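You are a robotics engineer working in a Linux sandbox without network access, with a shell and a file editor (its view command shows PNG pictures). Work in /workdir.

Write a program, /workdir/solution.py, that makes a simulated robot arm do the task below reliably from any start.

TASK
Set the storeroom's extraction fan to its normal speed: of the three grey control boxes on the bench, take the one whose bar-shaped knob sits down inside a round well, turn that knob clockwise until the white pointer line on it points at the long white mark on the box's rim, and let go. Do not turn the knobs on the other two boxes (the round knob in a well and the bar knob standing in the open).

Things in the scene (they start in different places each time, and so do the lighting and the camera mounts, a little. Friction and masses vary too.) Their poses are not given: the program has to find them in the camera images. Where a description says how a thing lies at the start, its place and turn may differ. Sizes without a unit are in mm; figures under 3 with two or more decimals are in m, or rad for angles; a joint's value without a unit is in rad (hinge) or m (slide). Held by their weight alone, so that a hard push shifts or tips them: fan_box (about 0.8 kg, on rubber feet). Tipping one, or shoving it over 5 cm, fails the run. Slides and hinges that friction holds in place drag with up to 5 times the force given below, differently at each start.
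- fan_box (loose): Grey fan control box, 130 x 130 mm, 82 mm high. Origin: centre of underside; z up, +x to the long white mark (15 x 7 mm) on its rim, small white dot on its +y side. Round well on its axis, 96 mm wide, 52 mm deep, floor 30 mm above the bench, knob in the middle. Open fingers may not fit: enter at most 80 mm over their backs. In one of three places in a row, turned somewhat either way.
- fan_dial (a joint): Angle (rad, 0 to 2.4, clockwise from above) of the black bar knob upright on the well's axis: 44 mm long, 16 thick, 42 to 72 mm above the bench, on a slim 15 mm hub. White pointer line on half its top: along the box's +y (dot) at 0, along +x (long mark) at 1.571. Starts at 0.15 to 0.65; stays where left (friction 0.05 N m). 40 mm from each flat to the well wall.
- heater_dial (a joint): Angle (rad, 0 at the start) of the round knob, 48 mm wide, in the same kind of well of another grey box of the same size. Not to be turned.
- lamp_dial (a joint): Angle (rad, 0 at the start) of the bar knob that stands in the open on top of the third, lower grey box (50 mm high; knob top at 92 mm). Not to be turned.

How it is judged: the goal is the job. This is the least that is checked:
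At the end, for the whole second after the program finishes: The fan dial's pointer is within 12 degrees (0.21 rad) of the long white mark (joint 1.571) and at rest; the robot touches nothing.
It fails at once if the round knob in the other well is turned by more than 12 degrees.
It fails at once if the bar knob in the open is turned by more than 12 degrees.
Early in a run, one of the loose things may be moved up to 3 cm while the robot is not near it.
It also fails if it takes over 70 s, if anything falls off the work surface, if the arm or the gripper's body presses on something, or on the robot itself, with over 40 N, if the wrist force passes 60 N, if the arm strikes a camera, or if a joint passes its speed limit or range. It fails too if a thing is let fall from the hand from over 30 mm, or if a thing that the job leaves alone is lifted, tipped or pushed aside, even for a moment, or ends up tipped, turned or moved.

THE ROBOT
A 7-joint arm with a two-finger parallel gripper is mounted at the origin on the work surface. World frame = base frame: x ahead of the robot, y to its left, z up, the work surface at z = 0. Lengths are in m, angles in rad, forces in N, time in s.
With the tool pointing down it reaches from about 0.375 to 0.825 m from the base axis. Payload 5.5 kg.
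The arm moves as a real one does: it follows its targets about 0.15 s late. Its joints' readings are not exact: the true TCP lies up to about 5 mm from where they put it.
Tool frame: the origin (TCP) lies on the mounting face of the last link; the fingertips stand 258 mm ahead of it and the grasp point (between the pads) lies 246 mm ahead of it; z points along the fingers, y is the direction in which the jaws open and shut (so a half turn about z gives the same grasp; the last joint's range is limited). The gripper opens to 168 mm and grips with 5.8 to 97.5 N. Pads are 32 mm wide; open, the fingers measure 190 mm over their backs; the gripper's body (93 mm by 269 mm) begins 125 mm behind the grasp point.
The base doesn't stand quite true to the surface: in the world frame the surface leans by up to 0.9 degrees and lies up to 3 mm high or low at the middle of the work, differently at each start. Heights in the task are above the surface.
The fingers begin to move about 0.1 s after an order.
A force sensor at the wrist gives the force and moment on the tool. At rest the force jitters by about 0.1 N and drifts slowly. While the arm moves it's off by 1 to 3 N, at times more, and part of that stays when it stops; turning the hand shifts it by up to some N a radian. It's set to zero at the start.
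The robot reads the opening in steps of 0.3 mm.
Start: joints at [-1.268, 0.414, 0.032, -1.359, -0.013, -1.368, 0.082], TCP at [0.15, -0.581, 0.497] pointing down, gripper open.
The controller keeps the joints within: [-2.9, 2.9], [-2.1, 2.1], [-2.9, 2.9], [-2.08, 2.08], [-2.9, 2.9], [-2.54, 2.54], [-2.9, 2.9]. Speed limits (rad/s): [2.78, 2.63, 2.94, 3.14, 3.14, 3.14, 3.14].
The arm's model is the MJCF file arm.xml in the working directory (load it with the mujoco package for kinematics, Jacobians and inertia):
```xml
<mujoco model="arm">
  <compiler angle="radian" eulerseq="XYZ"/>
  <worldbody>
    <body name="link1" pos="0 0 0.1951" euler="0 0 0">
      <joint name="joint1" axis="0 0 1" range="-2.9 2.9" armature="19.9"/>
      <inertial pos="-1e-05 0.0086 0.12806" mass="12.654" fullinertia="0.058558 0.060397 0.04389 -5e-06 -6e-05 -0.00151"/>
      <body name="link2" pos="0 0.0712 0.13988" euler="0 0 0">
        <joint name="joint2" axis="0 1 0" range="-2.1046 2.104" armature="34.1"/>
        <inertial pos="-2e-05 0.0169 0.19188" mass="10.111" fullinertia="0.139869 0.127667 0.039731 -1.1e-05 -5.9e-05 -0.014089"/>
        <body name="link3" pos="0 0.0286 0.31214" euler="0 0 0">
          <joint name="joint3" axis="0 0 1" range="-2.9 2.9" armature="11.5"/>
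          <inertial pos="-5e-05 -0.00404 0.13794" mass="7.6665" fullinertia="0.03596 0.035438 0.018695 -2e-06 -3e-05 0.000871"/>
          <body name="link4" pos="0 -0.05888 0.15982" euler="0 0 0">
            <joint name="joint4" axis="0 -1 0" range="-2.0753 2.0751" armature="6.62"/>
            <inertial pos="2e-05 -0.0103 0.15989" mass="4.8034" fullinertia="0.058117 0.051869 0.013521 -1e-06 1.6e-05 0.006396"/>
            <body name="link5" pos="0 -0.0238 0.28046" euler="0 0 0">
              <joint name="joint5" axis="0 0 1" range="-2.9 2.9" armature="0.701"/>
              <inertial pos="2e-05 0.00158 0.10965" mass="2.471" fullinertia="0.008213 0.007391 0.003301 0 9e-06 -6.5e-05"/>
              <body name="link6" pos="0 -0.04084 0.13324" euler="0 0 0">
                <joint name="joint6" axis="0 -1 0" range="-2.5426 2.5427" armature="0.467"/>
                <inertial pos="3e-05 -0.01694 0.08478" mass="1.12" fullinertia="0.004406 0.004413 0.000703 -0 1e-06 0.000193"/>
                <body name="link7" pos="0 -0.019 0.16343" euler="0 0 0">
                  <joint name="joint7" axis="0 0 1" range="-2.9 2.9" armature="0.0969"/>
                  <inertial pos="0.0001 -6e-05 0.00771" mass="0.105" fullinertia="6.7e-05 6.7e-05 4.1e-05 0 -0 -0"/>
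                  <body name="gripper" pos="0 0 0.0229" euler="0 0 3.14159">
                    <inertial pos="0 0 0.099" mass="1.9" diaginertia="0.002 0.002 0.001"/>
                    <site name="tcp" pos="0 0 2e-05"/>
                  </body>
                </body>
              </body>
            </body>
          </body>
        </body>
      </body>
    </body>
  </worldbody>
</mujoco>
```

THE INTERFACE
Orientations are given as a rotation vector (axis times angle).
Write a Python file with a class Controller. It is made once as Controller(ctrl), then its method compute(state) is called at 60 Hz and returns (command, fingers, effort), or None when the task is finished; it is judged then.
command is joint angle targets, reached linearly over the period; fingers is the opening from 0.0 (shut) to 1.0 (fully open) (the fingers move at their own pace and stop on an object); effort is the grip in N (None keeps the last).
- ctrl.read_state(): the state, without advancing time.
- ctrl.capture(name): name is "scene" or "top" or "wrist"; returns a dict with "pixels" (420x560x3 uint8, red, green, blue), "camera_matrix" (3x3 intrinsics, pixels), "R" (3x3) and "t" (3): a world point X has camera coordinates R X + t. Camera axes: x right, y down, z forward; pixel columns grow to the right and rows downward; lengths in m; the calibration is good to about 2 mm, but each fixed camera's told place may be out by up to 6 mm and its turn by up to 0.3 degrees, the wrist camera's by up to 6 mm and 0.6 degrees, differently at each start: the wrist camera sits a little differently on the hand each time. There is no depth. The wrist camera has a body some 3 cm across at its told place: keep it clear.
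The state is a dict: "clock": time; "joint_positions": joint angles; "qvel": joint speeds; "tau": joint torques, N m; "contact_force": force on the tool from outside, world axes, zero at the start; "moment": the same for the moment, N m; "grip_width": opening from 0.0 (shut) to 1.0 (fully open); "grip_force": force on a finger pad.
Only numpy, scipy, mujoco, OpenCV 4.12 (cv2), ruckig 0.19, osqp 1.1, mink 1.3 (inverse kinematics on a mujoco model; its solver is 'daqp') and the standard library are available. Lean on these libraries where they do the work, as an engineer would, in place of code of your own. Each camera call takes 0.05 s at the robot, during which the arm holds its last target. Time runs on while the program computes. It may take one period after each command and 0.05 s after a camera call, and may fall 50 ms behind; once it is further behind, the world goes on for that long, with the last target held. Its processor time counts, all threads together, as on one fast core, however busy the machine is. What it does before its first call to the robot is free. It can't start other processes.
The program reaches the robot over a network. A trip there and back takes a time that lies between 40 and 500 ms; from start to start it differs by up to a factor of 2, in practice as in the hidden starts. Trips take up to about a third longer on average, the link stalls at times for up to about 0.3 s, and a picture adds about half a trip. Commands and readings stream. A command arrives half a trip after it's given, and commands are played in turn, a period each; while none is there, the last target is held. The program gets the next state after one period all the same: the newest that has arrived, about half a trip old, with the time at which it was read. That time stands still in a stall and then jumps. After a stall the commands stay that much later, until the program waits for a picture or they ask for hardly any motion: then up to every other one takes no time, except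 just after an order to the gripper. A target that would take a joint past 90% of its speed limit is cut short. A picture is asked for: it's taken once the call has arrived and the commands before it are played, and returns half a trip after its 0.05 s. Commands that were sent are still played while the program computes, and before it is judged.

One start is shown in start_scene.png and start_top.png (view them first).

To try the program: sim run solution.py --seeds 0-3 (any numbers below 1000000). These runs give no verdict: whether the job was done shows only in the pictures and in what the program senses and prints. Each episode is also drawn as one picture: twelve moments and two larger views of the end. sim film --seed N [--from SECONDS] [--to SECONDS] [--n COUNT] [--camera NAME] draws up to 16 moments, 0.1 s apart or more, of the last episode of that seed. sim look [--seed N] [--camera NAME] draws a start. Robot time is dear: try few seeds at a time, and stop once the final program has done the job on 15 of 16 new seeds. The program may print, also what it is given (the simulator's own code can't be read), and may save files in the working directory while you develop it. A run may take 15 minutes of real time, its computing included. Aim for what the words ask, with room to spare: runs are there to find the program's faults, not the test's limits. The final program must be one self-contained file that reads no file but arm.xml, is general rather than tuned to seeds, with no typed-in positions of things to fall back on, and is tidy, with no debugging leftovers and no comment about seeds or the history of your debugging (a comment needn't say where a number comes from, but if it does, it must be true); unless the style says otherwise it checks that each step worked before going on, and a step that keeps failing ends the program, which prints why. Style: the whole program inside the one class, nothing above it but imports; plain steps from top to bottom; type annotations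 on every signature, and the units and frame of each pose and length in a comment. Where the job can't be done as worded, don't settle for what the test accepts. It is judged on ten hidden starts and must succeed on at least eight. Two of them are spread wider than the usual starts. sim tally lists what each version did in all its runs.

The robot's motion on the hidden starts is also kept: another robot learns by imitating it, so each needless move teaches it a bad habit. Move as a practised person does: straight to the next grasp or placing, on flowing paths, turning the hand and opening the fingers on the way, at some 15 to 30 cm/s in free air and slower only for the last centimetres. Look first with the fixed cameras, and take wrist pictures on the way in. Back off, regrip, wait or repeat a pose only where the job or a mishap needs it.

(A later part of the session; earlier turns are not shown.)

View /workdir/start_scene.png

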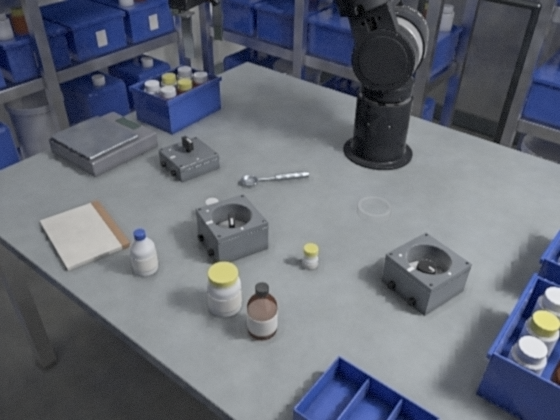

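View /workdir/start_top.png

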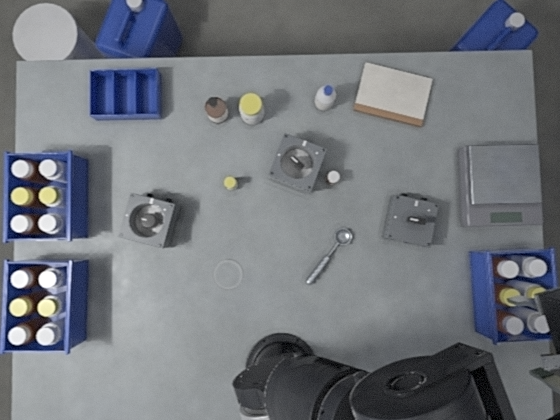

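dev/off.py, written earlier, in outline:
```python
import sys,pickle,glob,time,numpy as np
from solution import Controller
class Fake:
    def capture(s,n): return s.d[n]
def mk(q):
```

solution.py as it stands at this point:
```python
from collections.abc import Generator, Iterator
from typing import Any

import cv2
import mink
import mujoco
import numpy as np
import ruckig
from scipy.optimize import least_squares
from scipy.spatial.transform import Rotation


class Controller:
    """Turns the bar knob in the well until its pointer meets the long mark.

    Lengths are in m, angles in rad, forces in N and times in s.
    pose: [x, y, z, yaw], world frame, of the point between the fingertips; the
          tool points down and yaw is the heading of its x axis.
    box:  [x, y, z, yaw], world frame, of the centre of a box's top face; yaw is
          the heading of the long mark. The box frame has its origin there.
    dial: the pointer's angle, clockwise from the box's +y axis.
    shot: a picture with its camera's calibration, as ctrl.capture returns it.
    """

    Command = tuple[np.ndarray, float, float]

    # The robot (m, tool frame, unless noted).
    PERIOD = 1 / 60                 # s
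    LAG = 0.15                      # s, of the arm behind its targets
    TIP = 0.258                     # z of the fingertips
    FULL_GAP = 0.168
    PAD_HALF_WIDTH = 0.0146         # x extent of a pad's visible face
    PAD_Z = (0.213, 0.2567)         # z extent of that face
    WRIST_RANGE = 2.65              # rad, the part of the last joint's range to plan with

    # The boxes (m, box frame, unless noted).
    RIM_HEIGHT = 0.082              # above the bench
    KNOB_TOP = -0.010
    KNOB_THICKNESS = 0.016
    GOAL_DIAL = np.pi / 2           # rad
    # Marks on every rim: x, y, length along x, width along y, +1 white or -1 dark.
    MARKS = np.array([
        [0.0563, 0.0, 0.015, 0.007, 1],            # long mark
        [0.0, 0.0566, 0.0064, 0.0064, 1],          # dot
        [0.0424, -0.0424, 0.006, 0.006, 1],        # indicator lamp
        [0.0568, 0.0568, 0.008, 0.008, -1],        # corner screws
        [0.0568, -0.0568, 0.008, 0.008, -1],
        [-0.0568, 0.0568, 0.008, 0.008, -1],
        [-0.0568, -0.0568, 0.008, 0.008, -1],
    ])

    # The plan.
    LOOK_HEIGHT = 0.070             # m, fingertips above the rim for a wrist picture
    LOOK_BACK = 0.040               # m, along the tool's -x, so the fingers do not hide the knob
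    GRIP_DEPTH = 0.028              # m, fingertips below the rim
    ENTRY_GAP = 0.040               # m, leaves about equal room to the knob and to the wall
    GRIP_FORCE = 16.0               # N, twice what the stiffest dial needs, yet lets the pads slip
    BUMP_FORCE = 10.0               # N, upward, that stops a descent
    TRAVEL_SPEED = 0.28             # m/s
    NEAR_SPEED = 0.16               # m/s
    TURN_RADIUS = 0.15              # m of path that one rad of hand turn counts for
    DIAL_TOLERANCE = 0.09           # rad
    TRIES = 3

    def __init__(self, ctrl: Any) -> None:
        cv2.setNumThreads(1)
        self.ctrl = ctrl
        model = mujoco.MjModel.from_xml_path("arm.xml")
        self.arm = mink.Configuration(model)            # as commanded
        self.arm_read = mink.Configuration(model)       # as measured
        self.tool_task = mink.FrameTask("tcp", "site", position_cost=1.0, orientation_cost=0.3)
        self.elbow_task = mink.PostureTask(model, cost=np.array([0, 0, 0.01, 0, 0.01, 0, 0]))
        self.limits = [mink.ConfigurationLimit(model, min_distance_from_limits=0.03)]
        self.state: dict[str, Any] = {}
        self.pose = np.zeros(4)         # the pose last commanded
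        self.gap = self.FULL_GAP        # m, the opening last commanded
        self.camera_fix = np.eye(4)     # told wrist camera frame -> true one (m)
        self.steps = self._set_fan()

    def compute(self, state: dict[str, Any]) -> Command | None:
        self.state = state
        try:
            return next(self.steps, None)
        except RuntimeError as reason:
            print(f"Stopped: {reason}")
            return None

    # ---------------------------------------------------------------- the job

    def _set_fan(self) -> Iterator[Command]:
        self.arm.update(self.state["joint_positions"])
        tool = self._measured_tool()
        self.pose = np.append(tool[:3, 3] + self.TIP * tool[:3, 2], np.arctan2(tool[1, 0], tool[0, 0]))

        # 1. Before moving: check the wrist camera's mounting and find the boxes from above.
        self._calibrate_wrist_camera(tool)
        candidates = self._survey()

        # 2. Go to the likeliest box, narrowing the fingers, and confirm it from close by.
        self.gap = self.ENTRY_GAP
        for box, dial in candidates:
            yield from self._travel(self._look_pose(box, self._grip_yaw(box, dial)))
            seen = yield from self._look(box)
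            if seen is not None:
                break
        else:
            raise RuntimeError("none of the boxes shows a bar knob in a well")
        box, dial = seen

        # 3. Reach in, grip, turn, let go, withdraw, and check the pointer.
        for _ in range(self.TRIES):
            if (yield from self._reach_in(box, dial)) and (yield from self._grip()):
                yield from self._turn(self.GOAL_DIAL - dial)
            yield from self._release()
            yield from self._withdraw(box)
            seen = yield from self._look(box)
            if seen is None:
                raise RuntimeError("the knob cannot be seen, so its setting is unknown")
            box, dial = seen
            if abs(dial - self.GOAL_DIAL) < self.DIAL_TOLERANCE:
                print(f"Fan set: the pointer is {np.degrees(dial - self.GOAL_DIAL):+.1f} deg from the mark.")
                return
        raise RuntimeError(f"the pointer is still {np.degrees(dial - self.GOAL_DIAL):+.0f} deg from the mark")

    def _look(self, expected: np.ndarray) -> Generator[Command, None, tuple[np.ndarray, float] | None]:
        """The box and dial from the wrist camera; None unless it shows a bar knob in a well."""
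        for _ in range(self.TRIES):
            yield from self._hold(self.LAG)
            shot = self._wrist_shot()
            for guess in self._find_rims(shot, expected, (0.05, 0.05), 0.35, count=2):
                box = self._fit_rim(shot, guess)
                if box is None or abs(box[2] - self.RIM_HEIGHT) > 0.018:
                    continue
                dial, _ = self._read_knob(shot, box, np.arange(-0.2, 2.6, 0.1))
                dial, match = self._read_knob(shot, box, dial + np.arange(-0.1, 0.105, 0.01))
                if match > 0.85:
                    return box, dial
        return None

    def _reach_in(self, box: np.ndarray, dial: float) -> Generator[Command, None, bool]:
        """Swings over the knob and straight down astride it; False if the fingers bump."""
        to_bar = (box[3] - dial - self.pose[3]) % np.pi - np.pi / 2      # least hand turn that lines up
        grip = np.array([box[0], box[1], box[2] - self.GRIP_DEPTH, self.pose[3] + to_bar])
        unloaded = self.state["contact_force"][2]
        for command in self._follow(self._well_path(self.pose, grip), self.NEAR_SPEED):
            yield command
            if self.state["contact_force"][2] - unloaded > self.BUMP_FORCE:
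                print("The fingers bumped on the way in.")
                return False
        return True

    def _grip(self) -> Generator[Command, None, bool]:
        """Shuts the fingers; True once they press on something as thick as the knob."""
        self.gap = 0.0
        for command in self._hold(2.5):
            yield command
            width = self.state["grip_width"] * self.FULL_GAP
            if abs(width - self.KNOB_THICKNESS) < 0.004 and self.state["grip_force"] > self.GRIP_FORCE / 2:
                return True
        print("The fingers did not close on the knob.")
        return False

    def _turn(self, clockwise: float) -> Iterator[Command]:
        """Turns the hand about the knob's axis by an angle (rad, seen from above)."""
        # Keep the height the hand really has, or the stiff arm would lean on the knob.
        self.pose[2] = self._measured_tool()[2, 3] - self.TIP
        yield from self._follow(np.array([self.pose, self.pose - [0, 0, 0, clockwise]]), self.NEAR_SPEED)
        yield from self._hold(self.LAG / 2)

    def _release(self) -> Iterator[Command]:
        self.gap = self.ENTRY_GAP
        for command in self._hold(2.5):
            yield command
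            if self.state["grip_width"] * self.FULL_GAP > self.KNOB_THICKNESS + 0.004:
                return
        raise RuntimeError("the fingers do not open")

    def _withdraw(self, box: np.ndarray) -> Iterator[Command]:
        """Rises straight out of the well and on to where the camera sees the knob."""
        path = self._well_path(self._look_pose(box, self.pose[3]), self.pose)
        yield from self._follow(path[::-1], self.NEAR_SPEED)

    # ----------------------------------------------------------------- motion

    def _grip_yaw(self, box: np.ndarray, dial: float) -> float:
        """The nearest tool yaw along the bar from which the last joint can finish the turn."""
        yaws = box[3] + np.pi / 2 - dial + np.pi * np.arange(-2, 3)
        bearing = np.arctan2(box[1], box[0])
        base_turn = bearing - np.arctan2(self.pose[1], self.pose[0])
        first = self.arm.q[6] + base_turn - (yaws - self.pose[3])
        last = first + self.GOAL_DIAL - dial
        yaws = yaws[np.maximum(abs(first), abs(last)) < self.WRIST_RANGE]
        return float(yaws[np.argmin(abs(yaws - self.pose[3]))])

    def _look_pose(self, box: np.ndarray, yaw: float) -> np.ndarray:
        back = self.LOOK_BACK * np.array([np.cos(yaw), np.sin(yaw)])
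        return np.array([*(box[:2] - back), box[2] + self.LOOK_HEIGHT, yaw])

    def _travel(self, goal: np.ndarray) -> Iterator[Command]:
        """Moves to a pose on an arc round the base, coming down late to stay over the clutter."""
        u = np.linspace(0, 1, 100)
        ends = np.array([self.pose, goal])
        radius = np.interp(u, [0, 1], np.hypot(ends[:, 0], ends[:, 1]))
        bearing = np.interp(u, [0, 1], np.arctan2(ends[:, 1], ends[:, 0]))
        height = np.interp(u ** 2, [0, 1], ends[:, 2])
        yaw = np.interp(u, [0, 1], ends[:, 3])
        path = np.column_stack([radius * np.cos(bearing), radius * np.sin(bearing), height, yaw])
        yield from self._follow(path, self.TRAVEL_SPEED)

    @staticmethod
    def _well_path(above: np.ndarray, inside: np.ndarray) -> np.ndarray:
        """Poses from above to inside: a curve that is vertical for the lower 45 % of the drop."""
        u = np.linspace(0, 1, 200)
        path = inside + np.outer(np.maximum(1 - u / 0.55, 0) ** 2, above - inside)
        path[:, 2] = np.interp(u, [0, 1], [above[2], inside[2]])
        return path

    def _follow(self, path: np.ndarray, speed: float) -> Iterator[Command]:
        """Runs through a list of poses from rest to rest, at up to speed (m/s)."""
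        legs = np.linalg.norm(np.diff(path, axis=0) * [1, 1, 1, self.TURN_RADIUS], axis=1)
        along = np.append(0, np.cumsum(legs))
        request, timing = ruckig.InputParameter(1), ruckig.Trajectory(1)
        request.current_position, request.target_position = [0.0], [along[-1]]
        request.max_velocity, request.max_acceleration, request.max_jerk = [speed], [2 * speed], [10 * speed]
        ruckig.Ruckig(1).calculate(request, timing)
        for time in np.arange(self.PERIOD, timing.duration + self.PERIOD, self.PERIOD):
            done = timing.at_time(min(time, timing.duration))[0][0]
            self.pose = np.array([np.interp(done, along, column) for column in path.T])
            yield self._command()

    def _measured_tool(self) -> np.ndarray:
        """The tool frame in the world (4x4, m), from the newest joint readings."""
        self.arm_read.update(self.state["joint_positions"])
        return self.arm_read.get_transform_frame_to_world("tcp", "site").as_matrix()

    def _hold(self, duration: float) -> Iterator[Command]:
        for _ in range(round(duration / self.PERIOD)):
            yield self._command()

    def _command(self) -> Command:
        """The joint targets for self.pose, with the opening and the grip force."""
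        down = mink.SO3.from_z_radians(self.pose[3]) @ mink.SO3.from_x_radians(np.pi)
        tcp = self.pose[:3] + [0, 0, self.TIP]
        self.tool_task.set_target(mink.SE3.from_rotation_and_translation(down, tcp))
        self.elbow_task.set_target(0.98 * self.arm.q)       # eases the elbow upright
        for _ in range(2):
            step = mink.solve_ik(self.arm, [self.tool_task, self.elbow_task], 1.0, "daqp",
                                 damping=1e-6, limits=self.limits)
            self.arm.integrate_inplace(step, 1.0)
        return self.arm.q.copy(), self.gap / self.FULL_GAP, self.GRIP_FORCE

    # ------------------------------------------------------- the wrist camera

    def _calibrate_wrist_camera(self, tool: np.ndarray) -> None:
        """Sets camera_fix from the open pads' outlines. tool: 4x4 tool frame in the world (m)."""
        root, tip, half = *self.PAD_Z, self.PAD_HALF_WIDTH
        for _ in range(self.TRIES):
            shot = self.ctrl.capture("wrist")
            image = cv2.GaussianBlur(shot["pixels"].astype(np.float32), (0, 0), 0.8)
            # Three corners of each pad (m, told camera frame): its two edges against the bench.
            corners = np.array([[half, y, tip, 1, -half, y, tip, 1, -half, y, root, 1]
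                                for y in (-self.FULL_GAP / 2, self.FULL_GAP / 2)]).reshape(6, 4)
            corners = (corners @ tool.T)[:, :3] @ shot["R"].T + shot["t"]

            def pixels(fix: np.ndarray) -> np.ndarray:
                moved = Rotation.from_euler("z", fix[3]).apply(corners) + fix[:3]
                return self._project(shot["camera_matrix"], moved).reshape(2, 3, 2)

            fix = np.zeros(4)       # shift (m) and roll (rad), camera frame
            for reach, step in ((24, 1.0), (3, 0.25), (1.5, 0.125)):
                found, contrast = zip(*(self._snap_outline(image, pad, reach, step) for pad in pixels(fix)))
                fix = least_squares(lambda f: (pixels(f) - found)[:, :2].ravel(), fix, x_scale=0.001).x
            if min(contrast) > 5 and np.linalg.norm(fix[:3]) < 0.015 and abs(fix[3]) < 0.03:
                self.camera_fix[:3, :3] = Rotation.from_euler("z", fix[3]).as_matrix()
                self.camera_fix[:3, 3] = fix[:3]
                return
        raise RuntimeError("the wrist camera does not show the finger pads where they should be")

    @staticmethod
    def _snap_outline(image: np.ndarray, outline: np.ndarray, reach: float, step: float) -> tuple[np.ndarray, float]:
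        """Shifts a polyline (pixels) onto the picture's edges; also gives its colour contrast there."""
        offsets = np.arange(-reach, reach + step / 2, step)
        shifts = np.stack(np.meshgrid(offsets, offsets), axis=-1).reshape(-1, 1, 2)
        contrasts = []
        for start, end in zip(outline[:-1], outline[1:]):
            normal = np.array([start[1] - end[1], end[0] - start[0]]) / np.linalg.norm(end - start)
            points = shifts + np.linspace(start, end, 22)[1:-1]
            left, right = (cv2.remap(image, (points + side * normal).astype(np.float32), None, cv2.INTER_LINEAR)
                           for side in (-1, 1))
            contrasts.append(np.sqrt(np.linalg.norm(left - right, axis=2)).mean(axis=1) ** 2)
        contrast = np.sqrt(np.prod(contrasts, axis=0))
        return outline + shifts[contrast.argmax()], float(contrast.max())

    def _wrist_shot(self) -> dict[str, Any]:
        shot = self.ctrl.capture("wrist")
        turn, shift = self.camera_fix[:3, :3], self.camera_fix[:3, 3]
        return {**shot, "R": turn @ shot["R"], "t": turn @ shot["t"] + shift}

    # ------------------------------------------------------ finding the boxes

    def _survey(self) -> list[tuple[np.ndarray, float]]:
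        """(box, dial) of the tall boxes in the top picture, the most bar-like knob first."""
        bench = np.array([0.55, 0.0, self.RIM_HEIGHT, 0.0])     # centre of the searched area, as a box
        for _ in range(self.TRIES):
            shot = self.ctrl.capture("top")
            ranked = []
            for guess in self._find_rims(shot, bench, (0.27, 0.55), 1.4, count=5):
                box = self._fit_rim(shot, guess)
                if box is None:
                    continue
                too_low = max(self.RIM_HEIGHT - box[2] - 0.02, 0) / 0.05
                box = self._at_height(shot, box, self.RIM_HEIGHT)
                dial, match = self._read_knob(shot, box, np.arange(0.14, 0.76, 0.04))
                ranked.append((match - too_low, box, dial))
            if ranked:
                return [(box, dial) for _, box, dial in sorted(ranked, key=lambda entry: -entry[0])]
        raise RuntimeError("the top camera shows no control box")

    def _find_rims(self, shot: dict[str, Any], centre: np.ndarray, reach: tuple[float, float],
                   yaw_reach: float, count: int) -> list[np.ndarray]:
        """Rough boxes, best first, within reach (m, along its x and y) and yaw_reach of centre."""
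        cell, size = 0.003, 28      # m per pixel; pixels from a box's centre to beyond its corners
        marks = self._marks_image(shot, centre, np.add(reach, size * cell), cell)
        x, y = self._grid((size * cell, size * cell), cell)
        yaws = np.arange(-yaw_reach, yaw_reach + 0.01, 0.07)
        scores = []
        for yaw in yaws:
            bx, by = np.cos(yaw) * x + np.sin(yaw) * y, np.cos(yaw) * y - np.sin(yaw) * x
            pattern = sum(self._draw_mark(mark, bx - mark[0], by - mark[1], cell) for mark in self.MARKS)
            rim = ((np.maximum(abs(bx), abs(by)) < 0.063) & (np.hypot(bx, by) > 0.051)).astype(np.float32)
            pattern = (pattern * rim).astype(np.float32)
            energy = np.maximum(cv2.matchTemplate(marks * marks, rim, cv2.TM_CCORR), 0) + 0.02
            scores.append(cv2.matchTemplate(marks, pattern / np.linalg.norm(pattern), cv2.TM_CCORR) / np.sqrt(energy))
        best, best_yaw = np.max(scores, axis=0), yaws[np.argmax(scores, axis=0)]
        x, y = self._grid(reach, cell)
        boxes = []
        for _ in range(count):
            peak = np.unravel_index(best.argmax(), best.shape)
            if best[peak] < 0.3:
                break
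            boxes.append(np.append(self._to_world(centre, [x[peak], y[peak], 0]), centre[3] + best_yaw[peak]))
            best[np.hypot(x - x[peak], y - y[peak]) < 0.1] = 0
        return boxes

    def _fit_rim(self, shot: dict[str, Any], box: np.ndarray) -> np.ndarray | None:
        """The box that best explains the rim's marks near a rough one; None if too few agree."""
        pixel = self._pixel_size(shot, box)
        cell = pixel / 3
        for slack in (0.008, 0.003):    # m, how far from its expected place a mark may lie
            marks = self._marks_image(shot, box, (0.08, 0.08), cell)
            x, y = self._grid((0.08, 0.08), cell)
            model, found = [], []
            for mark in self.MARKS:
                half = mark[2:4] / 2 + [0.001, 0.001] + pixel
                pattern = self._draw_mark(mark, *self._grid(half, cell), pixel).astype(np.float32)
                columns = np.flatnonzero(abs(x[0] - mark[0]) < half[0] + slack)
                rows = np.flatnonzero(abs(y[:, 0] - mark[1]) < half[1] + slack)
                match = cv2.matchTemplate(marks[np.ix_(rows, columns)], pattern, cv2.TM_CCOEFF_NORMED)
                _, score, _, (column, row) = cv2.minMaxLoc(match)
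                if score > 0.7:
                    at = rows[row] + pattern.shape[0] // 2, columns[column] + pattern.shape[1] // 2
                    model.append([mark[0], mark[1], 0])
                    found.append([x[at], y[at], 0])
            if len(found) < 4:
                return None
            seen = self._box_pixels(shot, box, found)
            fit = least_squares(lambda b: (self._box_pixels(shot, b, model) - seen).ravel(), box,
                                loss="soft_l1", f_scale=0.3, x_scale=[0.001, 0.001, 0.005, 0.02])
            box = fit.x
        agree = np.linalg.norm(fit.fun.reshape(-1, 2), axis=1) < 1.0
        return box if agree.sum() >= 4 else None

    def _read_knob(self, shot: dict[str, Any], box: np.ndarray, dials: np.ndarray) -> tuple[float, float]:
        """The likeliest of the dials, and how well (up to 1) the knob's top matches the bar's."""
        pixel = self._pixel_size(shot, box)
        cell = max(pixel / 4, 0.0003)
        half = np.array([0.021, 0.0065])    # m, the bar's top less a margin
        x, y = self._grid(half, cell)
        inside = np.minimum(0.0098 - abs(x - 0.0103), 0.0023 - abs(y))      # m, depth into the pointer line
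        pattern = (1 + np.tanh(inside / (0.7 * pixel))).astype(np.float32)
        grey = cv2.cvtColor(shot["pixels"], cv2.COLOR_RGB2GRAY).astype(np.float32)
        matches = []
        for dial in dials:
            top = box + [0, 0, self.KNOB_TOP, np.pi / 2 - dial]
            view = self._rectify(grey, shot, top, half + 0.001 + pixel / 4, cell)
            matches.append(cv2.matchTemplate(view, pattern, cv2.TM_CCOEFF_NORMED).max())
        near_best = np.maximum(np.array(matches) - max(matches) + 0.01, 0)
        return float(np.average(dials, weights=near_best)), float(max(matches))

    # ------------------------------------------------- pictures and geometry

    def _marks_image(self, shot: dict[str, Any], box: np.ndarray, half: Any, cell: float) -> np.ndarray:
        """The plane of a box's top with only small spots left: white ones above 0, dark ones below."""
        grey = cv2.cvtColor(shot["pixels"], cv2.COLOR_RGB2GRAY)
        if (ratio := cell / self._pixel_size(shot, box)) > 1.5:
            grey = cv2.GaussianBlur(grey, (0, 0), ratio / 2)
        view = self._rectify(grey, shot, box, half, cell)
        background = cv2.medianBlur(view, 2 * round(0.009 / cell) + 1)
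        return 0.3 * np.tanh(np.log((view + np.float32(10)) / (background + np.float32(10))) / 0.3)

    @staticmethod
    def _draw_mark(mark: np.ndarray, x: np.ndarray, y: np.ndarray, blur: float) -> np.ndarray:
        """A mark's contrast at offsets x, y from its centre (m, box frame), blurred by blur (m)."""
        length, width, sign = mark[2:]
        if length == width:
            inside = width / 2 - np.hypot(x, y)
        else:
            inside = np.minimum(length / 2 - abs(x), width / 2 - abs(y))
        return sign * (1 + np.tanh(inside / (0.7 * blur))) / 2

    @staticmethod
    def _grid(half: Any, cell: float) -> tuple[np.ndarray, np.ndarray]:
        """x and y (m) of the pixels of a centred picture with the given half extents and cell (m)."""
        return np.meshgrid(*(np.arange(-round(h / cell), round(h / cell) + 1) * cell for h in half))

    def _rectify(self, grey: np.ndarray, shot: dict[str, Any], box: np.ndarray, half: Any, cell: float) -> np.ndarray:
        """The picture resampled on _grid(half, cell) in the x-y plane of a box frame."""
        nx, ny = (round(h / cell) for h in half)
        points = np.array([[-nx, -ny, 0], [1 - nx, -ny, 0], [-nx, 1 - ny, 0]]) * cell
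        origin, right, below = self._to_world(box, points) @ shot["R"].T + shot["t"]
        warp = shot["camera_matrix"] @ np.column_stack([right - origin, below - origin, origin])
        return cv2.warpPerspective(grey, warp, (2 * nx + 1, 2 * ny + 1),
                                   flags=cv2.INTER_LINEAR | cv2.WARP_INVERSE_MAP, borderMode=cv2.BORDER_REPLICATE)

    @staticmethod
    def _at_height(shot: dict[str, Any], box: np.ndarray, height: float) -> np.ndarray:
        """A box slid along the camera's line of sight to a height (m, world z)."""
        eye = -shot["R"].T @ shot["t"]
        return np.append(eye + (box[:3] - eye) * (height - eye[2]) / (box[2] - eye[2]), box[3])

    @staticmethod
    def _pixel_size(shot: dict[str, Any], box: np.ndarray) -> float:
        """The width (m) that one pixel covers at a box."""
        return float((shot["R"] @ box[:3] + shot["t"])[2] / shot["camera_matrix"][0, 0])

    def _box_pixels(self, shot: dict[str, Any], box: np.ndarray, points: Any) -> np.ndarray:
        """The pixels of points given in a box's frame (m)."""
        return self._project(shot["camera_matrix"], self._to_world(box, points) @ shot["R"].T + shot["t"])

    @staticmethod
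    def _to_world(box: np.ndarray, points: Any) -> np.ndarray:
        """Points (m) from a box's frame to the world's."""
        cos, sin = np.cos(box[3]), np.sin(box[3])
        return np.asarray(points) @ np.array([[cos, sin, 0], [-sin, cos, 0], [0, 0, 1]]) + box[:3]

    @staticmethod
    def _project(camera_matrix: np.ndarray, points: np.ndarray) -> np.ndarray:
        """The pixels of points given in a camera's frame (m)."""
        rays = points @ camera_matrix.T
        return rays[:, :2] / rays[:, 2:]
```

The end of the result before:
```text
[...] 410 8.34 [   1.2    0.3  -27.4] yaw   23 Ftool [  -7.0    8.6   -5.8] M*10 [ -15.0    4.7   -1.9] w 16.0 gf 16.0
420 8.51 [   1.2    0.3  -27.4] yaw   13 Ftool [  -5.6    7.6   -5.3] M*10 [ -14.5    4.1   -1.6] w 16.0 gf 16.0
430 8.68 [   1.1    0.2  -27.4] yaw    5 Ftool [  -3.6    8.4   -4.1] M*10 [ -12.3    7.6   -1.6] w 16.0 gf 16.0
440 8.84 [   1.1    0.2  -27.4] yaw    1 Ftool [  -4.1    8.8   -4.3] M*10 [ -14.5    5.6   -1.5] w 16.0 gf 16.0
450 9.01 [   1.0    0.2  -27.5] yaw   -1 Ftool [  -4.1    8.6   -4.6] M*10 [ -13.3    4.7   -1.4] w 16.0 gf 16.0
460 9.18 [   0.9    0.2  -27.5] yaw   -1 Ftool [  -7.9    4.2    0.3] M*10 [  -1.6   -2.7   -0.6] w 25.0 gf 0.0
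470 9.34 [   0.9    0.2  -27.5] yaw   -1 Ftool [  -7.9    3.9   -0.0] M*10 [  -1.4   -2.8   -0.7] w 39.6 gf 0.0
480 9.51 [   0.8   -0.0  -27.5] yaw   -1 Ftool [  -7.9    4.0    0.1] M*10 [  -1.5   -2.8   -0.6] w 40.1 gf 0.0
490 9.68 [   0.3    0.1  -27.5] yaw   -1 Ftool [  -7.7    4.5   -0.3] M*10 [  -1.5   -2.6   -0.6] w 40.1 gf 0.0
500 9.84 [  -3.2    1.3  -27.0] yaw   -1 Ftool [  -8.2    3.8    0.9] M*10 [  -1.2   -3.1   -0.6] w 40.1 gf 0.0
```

```bash
cd /workdir; cat > dev/fault.py <<'E'

_L = Controller
class Controller(_L):
    n=0
    def _survey(s):
        r=super()._survey()[::-1]; s.near=True
        r[-1][0][:2]+=[.021,-.021]; return r
    def _read_knob(s,shot,box,dials):
        r=super()._read_knob(shot,box,dials)
        if len(dials)==21: print('  knob',np.round(r,3),'z',round(box[2],3))
        return r
    def _turn(s,a):
        s.n+=1
        yield from super()._turn(a-(.3 if s.n==1 else 0))
E
cat solution.py dev/tail.py dev/fault.py > dev/faulty.py; sim run dev/faulty.py --seeds 7,8
```

```text
seed 7: ran (29.52 s, 0.12 s of it while the program computed)
  peaks (forces smoothed over 0.04 s; joint_speed as a share of its limit): {'wrist_N': 12.27, 'joint_speed': 0.34}
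  printed:
    top [ 0.459 -0.33   0.082 -0.439] 0.42 3
    look None hand yaw 68
      knob [-0.023  0.652] z 0.084
      knob [-0.021  0.654] z 0.085
      knob [-0.021  0.653] z 0.085
    look None hand yaw 94
      knob [0.372 0.959] z 0.08
    look (array([ 456.9, -327.2,   79.7,  -25.1]), 0.372) hand yaw 41
      knob [1.259 0.961] z 0.08
    look (array([ 456.3, -327.9,   80. ,  -25.2]), 1.259) hand yaw -8
      knob [1.563 0.957] z 0.08
    look (array([ 456.1, -328.5,   79.8,  -25.1]), 1.563) hand yaw -25
    Fan set: the pointer is -0.4 deg from the mark.
    r_352829.pkl travel@0.0 travel@7.8 travel@12.3 reach_in@15.2 grip@17.3 turn@17.9 release@19.5 withdraw@20.0 reach_in@21.6 grip@23.6 turn@24.2 release@25.3 withdraw@25.8 q7 -1.66..0.08
seed 8: ran (28.22 s, 0.14 s of it while the program computed)
  peaks (forces smoothed over 0.04 s; joint_speed as a share of its limit): {'wrist_N': 11.32, 'joint_speed': 0.34}
  printed:
    top [0.491 0.328 0.082 0.233] 0.25 3
    look None hand yaw 77
      knob [-0.021  0.67 ] z 0.083
      knob [-0.023  0.667] z 0.083
      knob [-0.031  0.674] z 0.083
    look None hand yaw 64
      knob [0.248 0.961] z 0.082
    look (array([488.1, 332.8,  82.2,  13.7]), 0.248) hand yaw 89
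      knob [1.262 0.963] z 0.082
    look (array([488.5, 331.9,  82.2,  13.6]), 1.262) hand yaw 31
      knob [1.566 0.958] z 0.082
    look (array([488.6, 331.7,  82.1,  13.6]), 1.566) hand yaw 14
    Fan set: the pointer is -0.3 deg from the mark.
    r_379410.pkl travel@0.0 travel@6.2 travel@10.2 reach_in@14.0 grip@16.1 turn@16.7 release@18.4 withdraw@18.9 reach_in@20.5 grip@22.4 turn@23.0 release@24.1 withdraw@24.6 q7 -1.75..0.46
seed 7 drawn, picture: /workdir/pics/film_21_7.png
seed 8 drawn, picture: /workdir/pics/film_21_8.png
2 run
```

```bash
cd /workdir; cat > dev/h.py <<'E'
import sys,pickle,glob,cv2,numpy as np
sys.path.insert(0,'.');sys.path.insert(0,'dev')
from off import *
d=pickle.load(open('data/r_379410.pkl','rb'));print([n for n,_ in d['shots']])
cv2.imwrite('pics/a.png',np.hstack([d['shots'][i][1]['pixels'][...,::-1] for i in (2,5,8)]))
c=Controller(f)
tops=[pickle.load(open(p,'rb'))['top'] for p in sorted(glob.glob('data/p0_*'))]+[d['shots'][1][1]]
for shot in tops:
    g=cv2.cvtColor(shot['pixels'],cv2.COLOR_RGB2GRAY).astype(np.float32);print()
    for gu in c._find_rims(shot,np.array([.55,0,.082,0]),(.27,.55),1.4,5):
        b=c._fit_rim(shot,gu)
        if b is None or b[2]<.06: continue
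        b=c._at_height(shot,b,.082);dial,m=c._read_knob(shot,b,np.arange(.14,.76,.04));d2,m2=c._read_knob(shot,b,np.arange(-.2,.76,.04))
        v=c._rectify(g,shot,b+[0,0,-.01,np.pi/2-d2],(.026,.003),.002).max(0)
        print('%.2f %.2f | %.2f %.2f'%(dial,m,d2,m2),v[8:].astype(int))
E
python dev/h.py
```

View /workdir/pics/a.png

```text
['wrist', 'top', 'wrist', 'wrist', 'wrist', 'wrist', 'wrist', 'wrist', 'wrist', 'wrist', 'wrist']

0.47 0.95 | 0.46 0.94 [ 89  87  85  85 106 148 186 195 204 210 205 203 209 214 210 205 168 126  85]
0.14 0.57 | -0.06 0.88 [ 70  70  70  71  69  71  77 110 146 181 195 199 198 195 182 164 137 113  97]

0.14 0.61 | -0.07 0.90 [ 69  70  70  69  68  68  87 123 174 188 193 188 188 191 183 153 128 109 100]
0.16 0.97 | 0.14 0.97 [ 84  82  81  81 102 141 176 194 196 194 190 186 189 193 199 186 156 117  96]

0.55 0.96 | 0.55 0.96 [ 82  79  79  83 116 157 192 206 208 207 206 206 205 201 197 183 161 135 124]
0.14 0.63 | -0.00 0.73 [ 81  82  80  82  85  84  83  88 109 144 160 163 168 173 181 182 157 115  77]

0.14 0.46 | 0.00 0.64 [ 68  70  72  71  72  71  69  72  87 118 157 181 185 178 168 156 139 105  78]
0.46 0.94 | 0.47 0.94 [ 67  64  63  69  89 138 161 183 193 182 184 179 177 182 181 184 166 138 111]

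0.57 0.96 | 0.57 0.96 [ 89  86  85  85  99 138 173 188 189 192 191 188 180 173 168 151 141 123 127]
0.14 0.89 | 0.02 0.92 [ 77  77  77  78  78 101 140 174 184 185 187 191 176 157 137 120 112 110 110]

0.61 0.96 | 0.61 0.96 [ 61  62  61  62  81 119 157 171 183 197 187 183 185 188 176 153 118  94  88]
0.14 0.74 | -0.09 0.81 [123 121 121 121 121 136 156 183 197 209 211 203 189 165 128  98  77  76  76]

0.14 0.76 | 0.04 0.84 [ 67  66  64  63  63  63  64  87 118 146 155 158 159 155 141 121 108 115 124]
0.53 0.95 | 0.53 0.95 [ 75  72  69  80 118 157 193 203 197 195 190 187 190 182 186 172 168 170 175]

0.14 0.75 | 0.03 0.84 [ 89  86  88  90  90  87  85  99 131 171 201 213 212 205 187 162 127 101  88]
0.41 0.93 | 0.42 0.94 [ 76  77  74  68  79 124 173 181 185 182 178 181 185 182 189 172 147 112  99]

0.25 0.96 | 0.26 0.96 [ 58  55  46  55  79 120 148 161 160 154 153 155 155 154 148 136 124 114 108]
0.14 0.67 | -0.03 0.80 [ 88  89  90  89  90  88  86  97 127 165 187 196 185 192 190 197 169 123  76]
```

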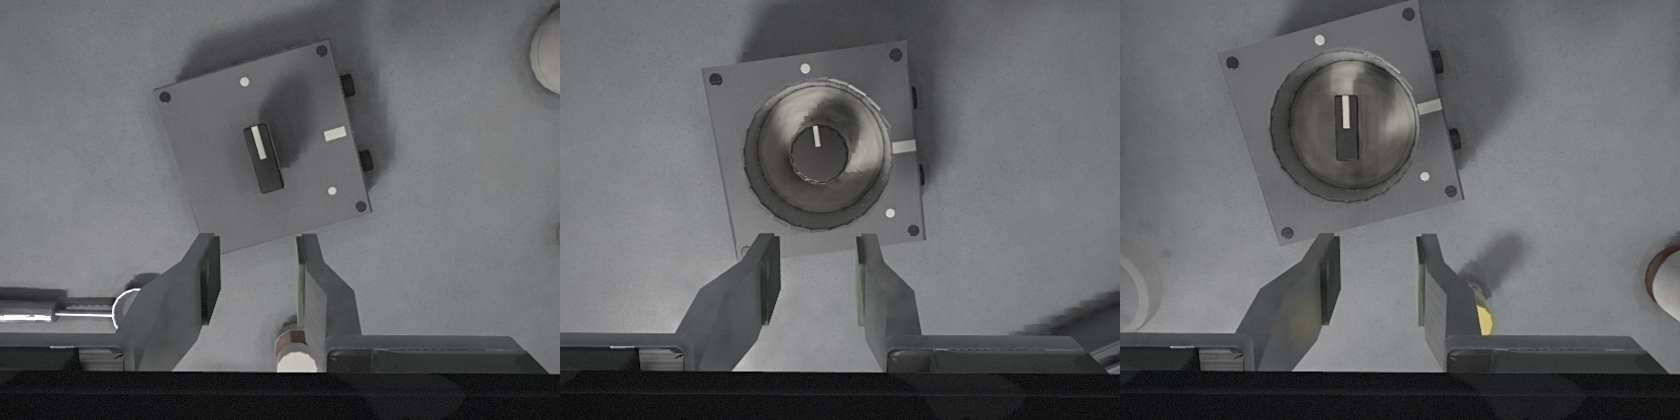

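```bash
cd /workdir; python - <<'E'
s=open('solution.py').read()
def R(a,b):
    global s
    assert s.count(a)==1,a
    s=s.replace(a,b)
R("""                dial, match = self._read_knob(shot, box, np.arange(0.14, 0.76, 0.04))
                ranked.append((match - too_low, box, dial))
""","""                dial, match = self._read_knob(shot, box, np.arange(-0.12, 0.9, 0.04))
                at_dot = 2 * max(self.LEAST_START_DIAL - dial, 0)
                ranked.append((match - too_low - at_dot, box, dial))
""")
R('''"""(box, dial) of the tall boxes in the top picture, the most bar-like knob first."""''',
  '''"""(box, dial) of the boxes in the top picture; first the tall one with a bar knob off its dot."""''')
R("""    GOAL_DIAL = np.pi / 2           # rad
""","""    GOAL_DIAL = np.pi / 2           # rad
    LEAST_START_DIAL = 0.15         # rad, of the fan; the other two knobs start at 0
""")
R("""            if seen is not None:
                break""","""            if seen is not None and seen[1] > self.LEAST_START_DIAL / 2:
                break""")
R("match > 0.85","match > 0.87")
s=s.replace("half: Any","half: ArrayLike").replace("points: Any","points: ArrayLike")
R("from scipy.optimize","from numpy.typing import ArrayLike\nfrom scipy.optimize")
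R("""box: np.ndarray, half: ArrayLike, cell: float) -> np.ndarray:
        \"\"\"The picture resampled""","""box: np.ndarray,
                 half: ArrayLike, cell: float) -> np.ndarray:
        \"\"\"The picture resampled""")
R("+ [0.001, 0.001] + pixel","+ 0.001 + pixel")
R("""        first = self.arm.q[6] + base_turn - (yaws - self.pose[3])
""","""        first = self.arm.q[6] + base_turn - (yaws - self.pose[3])       # rad, last joint at the grip
""")
open('solution.py','w').write(s)
E
sim run solution.py --seeds 100-107
```

```text
seed 100: ran (12.07 s, 0.1 s of it while the program computed)
  peaks (forces smoothed over 0.04 s; joint_speed as a share of its limit): {'wrist_N': 7.59, 'joint_speed': 0.34}
  printed:
    Fan set: the pointer is -0.5 deg from the mark.
seed 101: ran (13.26 s, 0.08 s of it while the program computed)
  peaks (forces smoothed over 0.04 s; joint_speed as a share of its limit): {'wrist_N': 28.13, 'joint_speed': 0.34}
  printed:
    Fan set: the pointer is -0.2 deg from the mark.
seed 102: ran (13.27 s, 0.08 s of it while the program computed)
  peaks (forces smoothed over 0.04 s; joint_speed as a share of its limit): {'wrist_N': 13.73, 'joint_speed': 0.34}
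  printed:
    Fan set: the pointer is -0.7 deg from the mark.
seed 103: ran (11.56 s, 0.1 s of it while the program computed)
  peaks (forces smoothed over 0.04 s; joint_speed as a share of its limit): {'wrist_N': 11.34, 'joint_speed': 0.34}
  printed:
    Fan set: the pointer is +0.1 deg from the mark.
seed 104: ran (15.87 s, 0.09 s of it while the program computed)
  peaks (forces smoothed over 0.04 s; joint_speed as a share of its limit): {'wrist_N': 11.42, 'joint_speed': 0.34}
  printed:
    Fan set: the pointer is -1.0 deg from the mark.
seed 105: ran (13.52 s, 0.1 s of it while the program computed)
  peaks (forces smoothed over 0.04 s; joint_speed as a share of its limit): {'wrist_N': 13.25, 'joint_speed': 0.34}
  printed:
    Fan set: the pointer is -0.8 deg from the mark.
seed 106: ran (13.75 s, 0.11 s of it while the program computed)
  peaks (forces smoothed over 0.04 s; joint_speed as a share of its limit): {'wrist_N': 29.52, 'joint_speed': 0.34}
  printed:
    Fan set: the pointer is -2.1 deg from the mark.
seed 107: ran (13.3 s, 0.12 s of it while the program computed)
  peaks (forces smoothed over 0.04 s; joint_speed as a share of its limit): {'wrist_N': 12.06, 'joint_speed': 0.34}
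  printed:
    Fan set: the pointer is -1.0 deg from the mark.
seed 100 drawn, picture: /workdir/pics/film_29_100.png
seed 101 drawn, picture: /workdir/pics/film_29_101.png
seed 102 drawn, picture: /workdir/pics/film_29_102.png
seed 103 drawn, picture: /workdir/pics/film_29_103.png
seed 104 drawn, picture: /workdir/pics/film_29_104.png
seed 105 drawn, picture: /workdir/pics/film_29_105.png
seed 106 drawn, picture: /workdir/pics/film_29_106.png
seed 107 drawn, picture: /workdir/pics/film_29_107.png
8 run
```

```bash
cd /workdir; sim run solution.py --seeds 108-115 | grep -v drawn; python - <<'E'
import cv2,glob,numpy as np
T=[]
for s in range(100,116):
    im=cv2.imread(glob.glob(f'pics/film_*_{s}.png')[0]);t=im[675:1035,80:500].copy()
    cv2.putText(t,str(s),(5,350),0,.7,(0,255,255),2);T.append(t)
cv2.imwrite('pics/a.png',np.vstack([np.hstack(T[i:i+4]) for i in range(0,16,4)]))
E
cp pics/film_*_106.png pics/b.png; sim tally
```

View /workdir/pics/a.png

View /workdir/pics/b.png

```text
seed 108: ran (14.12 s, 0.08 s of it while the program computed)
  peaks (forces smoothed over 0.04 s; joint_speed as a share of its limit): {'wrist_N': 10.38, 'joint_speed': 0.34}
  printed:
    Fan set: the pointer is -0.8 deg from the mark.
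seed 109: ran (13.77 s, 0.19 s of it while the program computed)
  peaks (forces smoothed over 0.04 s; joint_speed as a share of its limit): {'wrist_N': 14.99, 'joint_speed': 0.34}
  printed:
    Fan set: the pointer is -0.7 deg from the mark.
seed 110: ran (13.0 s, 0.09 s of it while the program computed)
  peaks (forces smoothed over 0.04 s; joint_speed as a share of its limit): {'wrist_N': 27.93, 'joint_speed': 0.34}
  printed:
    Fan set: the pointer is -0.8 deg from the mark.
seed 111: ran (12.22 s, 0.11 s of it while the program computed)
  peaks (forces smoothed over 0.04 s; joint_speed as a share of its limit): {'wrist_N': 33.69, 'joint_speed': 0.34}
  printed:
    Fan set: the pointer is -0.1 deg from the mark.
seed 112: ran (15.93 s, 0.11 s of it while the program computed)
  peaks (forces smoothed over 0.04 s; joint_speed as a share of its limit): {'wrist_N': 12.26, 'joint_speed': 0.34}
  printed:
    Fan set: the pointer is -0.1 deg from the mark.
seed 113: ran (12.85 s, 0.1 s of it while the program computed)
  peaks (forces smoothed over 0.04 s; joint_speed as a share of its limit): {'wrist_N': 9.09, 'joint_speed': 0.34}
  printed:
    Fan set: the pointer is -1.0 deg from the mark.
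seed 114: ran (14.52 s, 0.12 s of it while the program computed)
  peaks (forces smoothed over 0.04 s; joint_speed as a share of its limit): {'wrist_N': 6.72, 'joint_speed': 0.34}
  printed:
    Fan set: the pointer is -0.7 deg from the mark.
seed 115: ran (13.87 s, 0.09 s of it while the program computed)
  peaks (forces smoothed over 0.04 s; joint_speed as a share of its limit): {'wrist_N': 7.39, 'joint_speed': 0.34}
  printed:
    Fan set: the pointer is -0.9 deg from the mark.
8 run
version 1, dev/probe0.py: 8 runs, on seeds 0-7; peak wrist force 0 N, highest fall 0 mm, largest shift of a thing to be left alone 0 mm
version 2, dev/probe1.py: 3 runs, on seeds 0-2; peak wrist force 2 N, highest fall 0 mm, largest shift of a thing to be left alone 0 mm
version 3, dev/logged.py: 4 runs, on seeds 0-3; peak wrist force 46 N, highest fall 0 mm, largest shift of a thing to be left alone 0 mm
version 4, dev/logged.py: 4 runs, on seeds 0,2,4-5; peak wrist force 22 N, highest fall 0 mm, largest shift of a thing to be left alone 0 mm
version 5, dev/faulty.py: 2 runs, on seeds 7-8; peak wrist force 12 N, highest fall 0 mm, largest shift of a thing to be left alone 0 mm
version 6, solution.py as it stands: 16 runs, on seeds 100-115; peak wrist force 34 N, highest fall 0 mm, largest shift of a thing to be left alone 0 mm
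```

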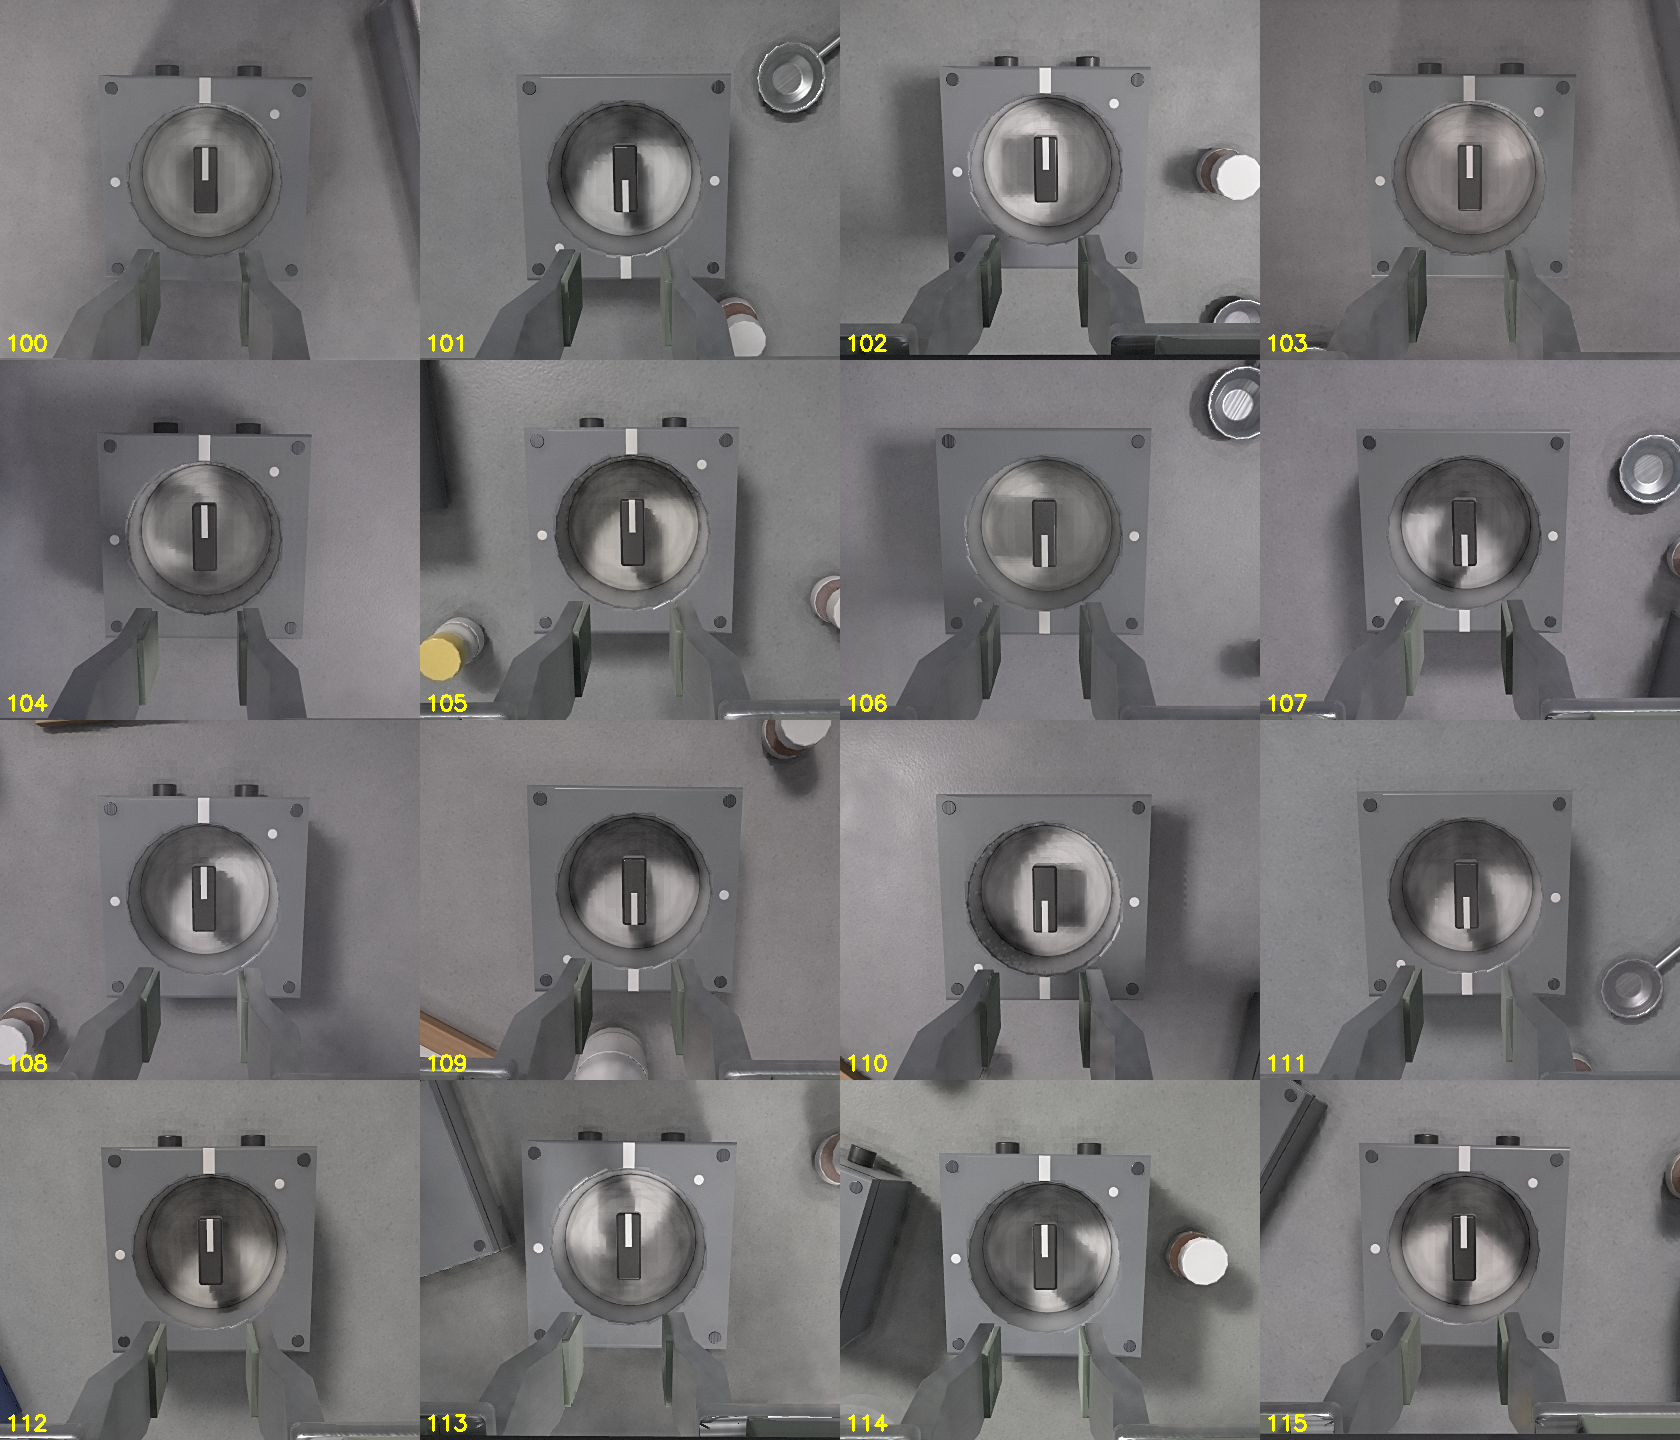

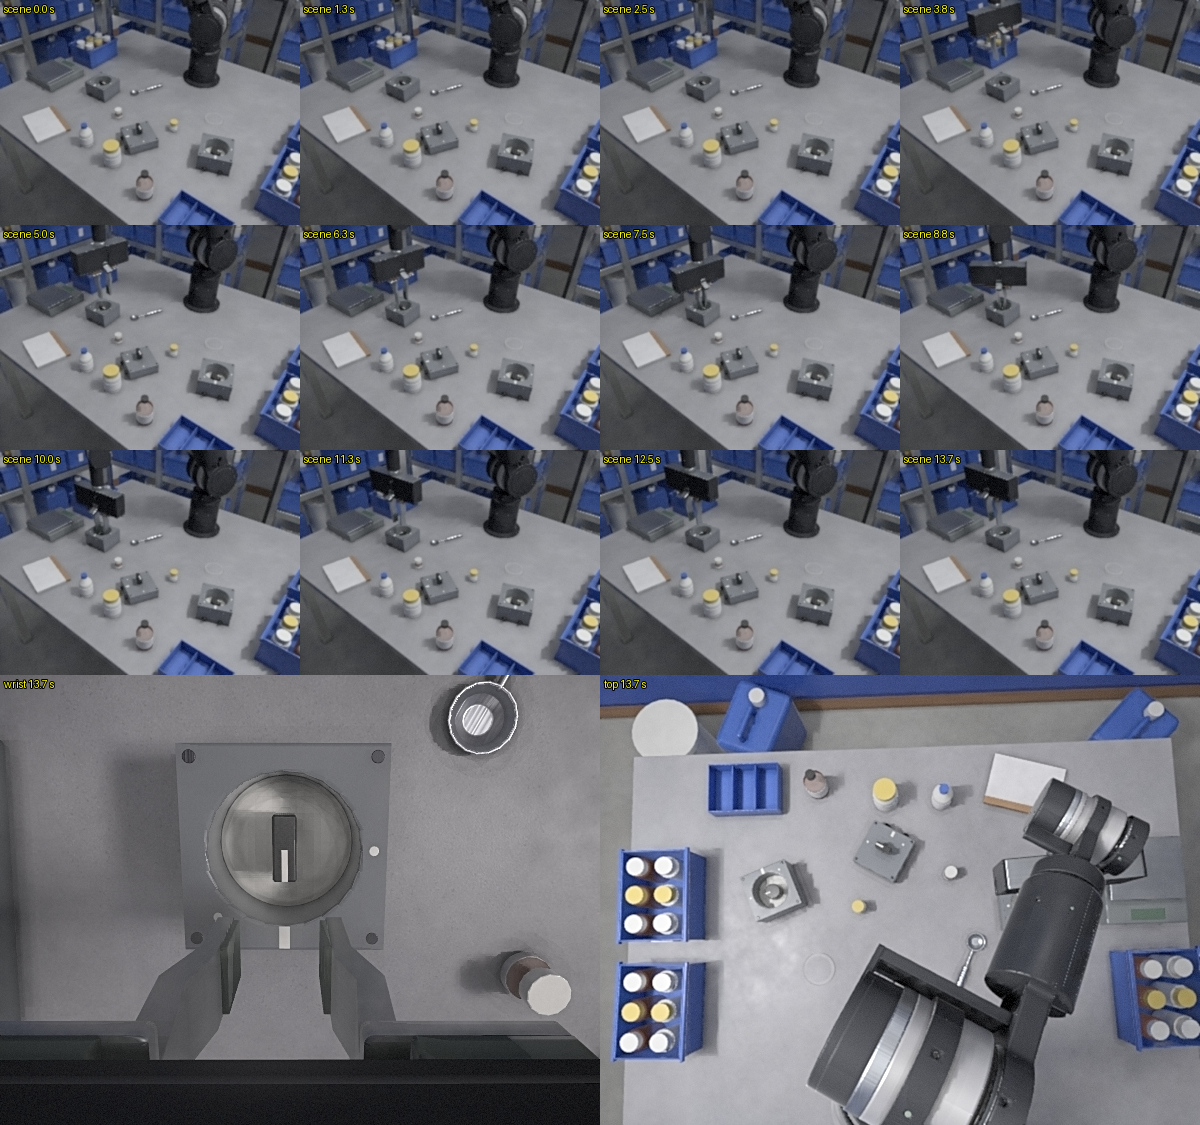

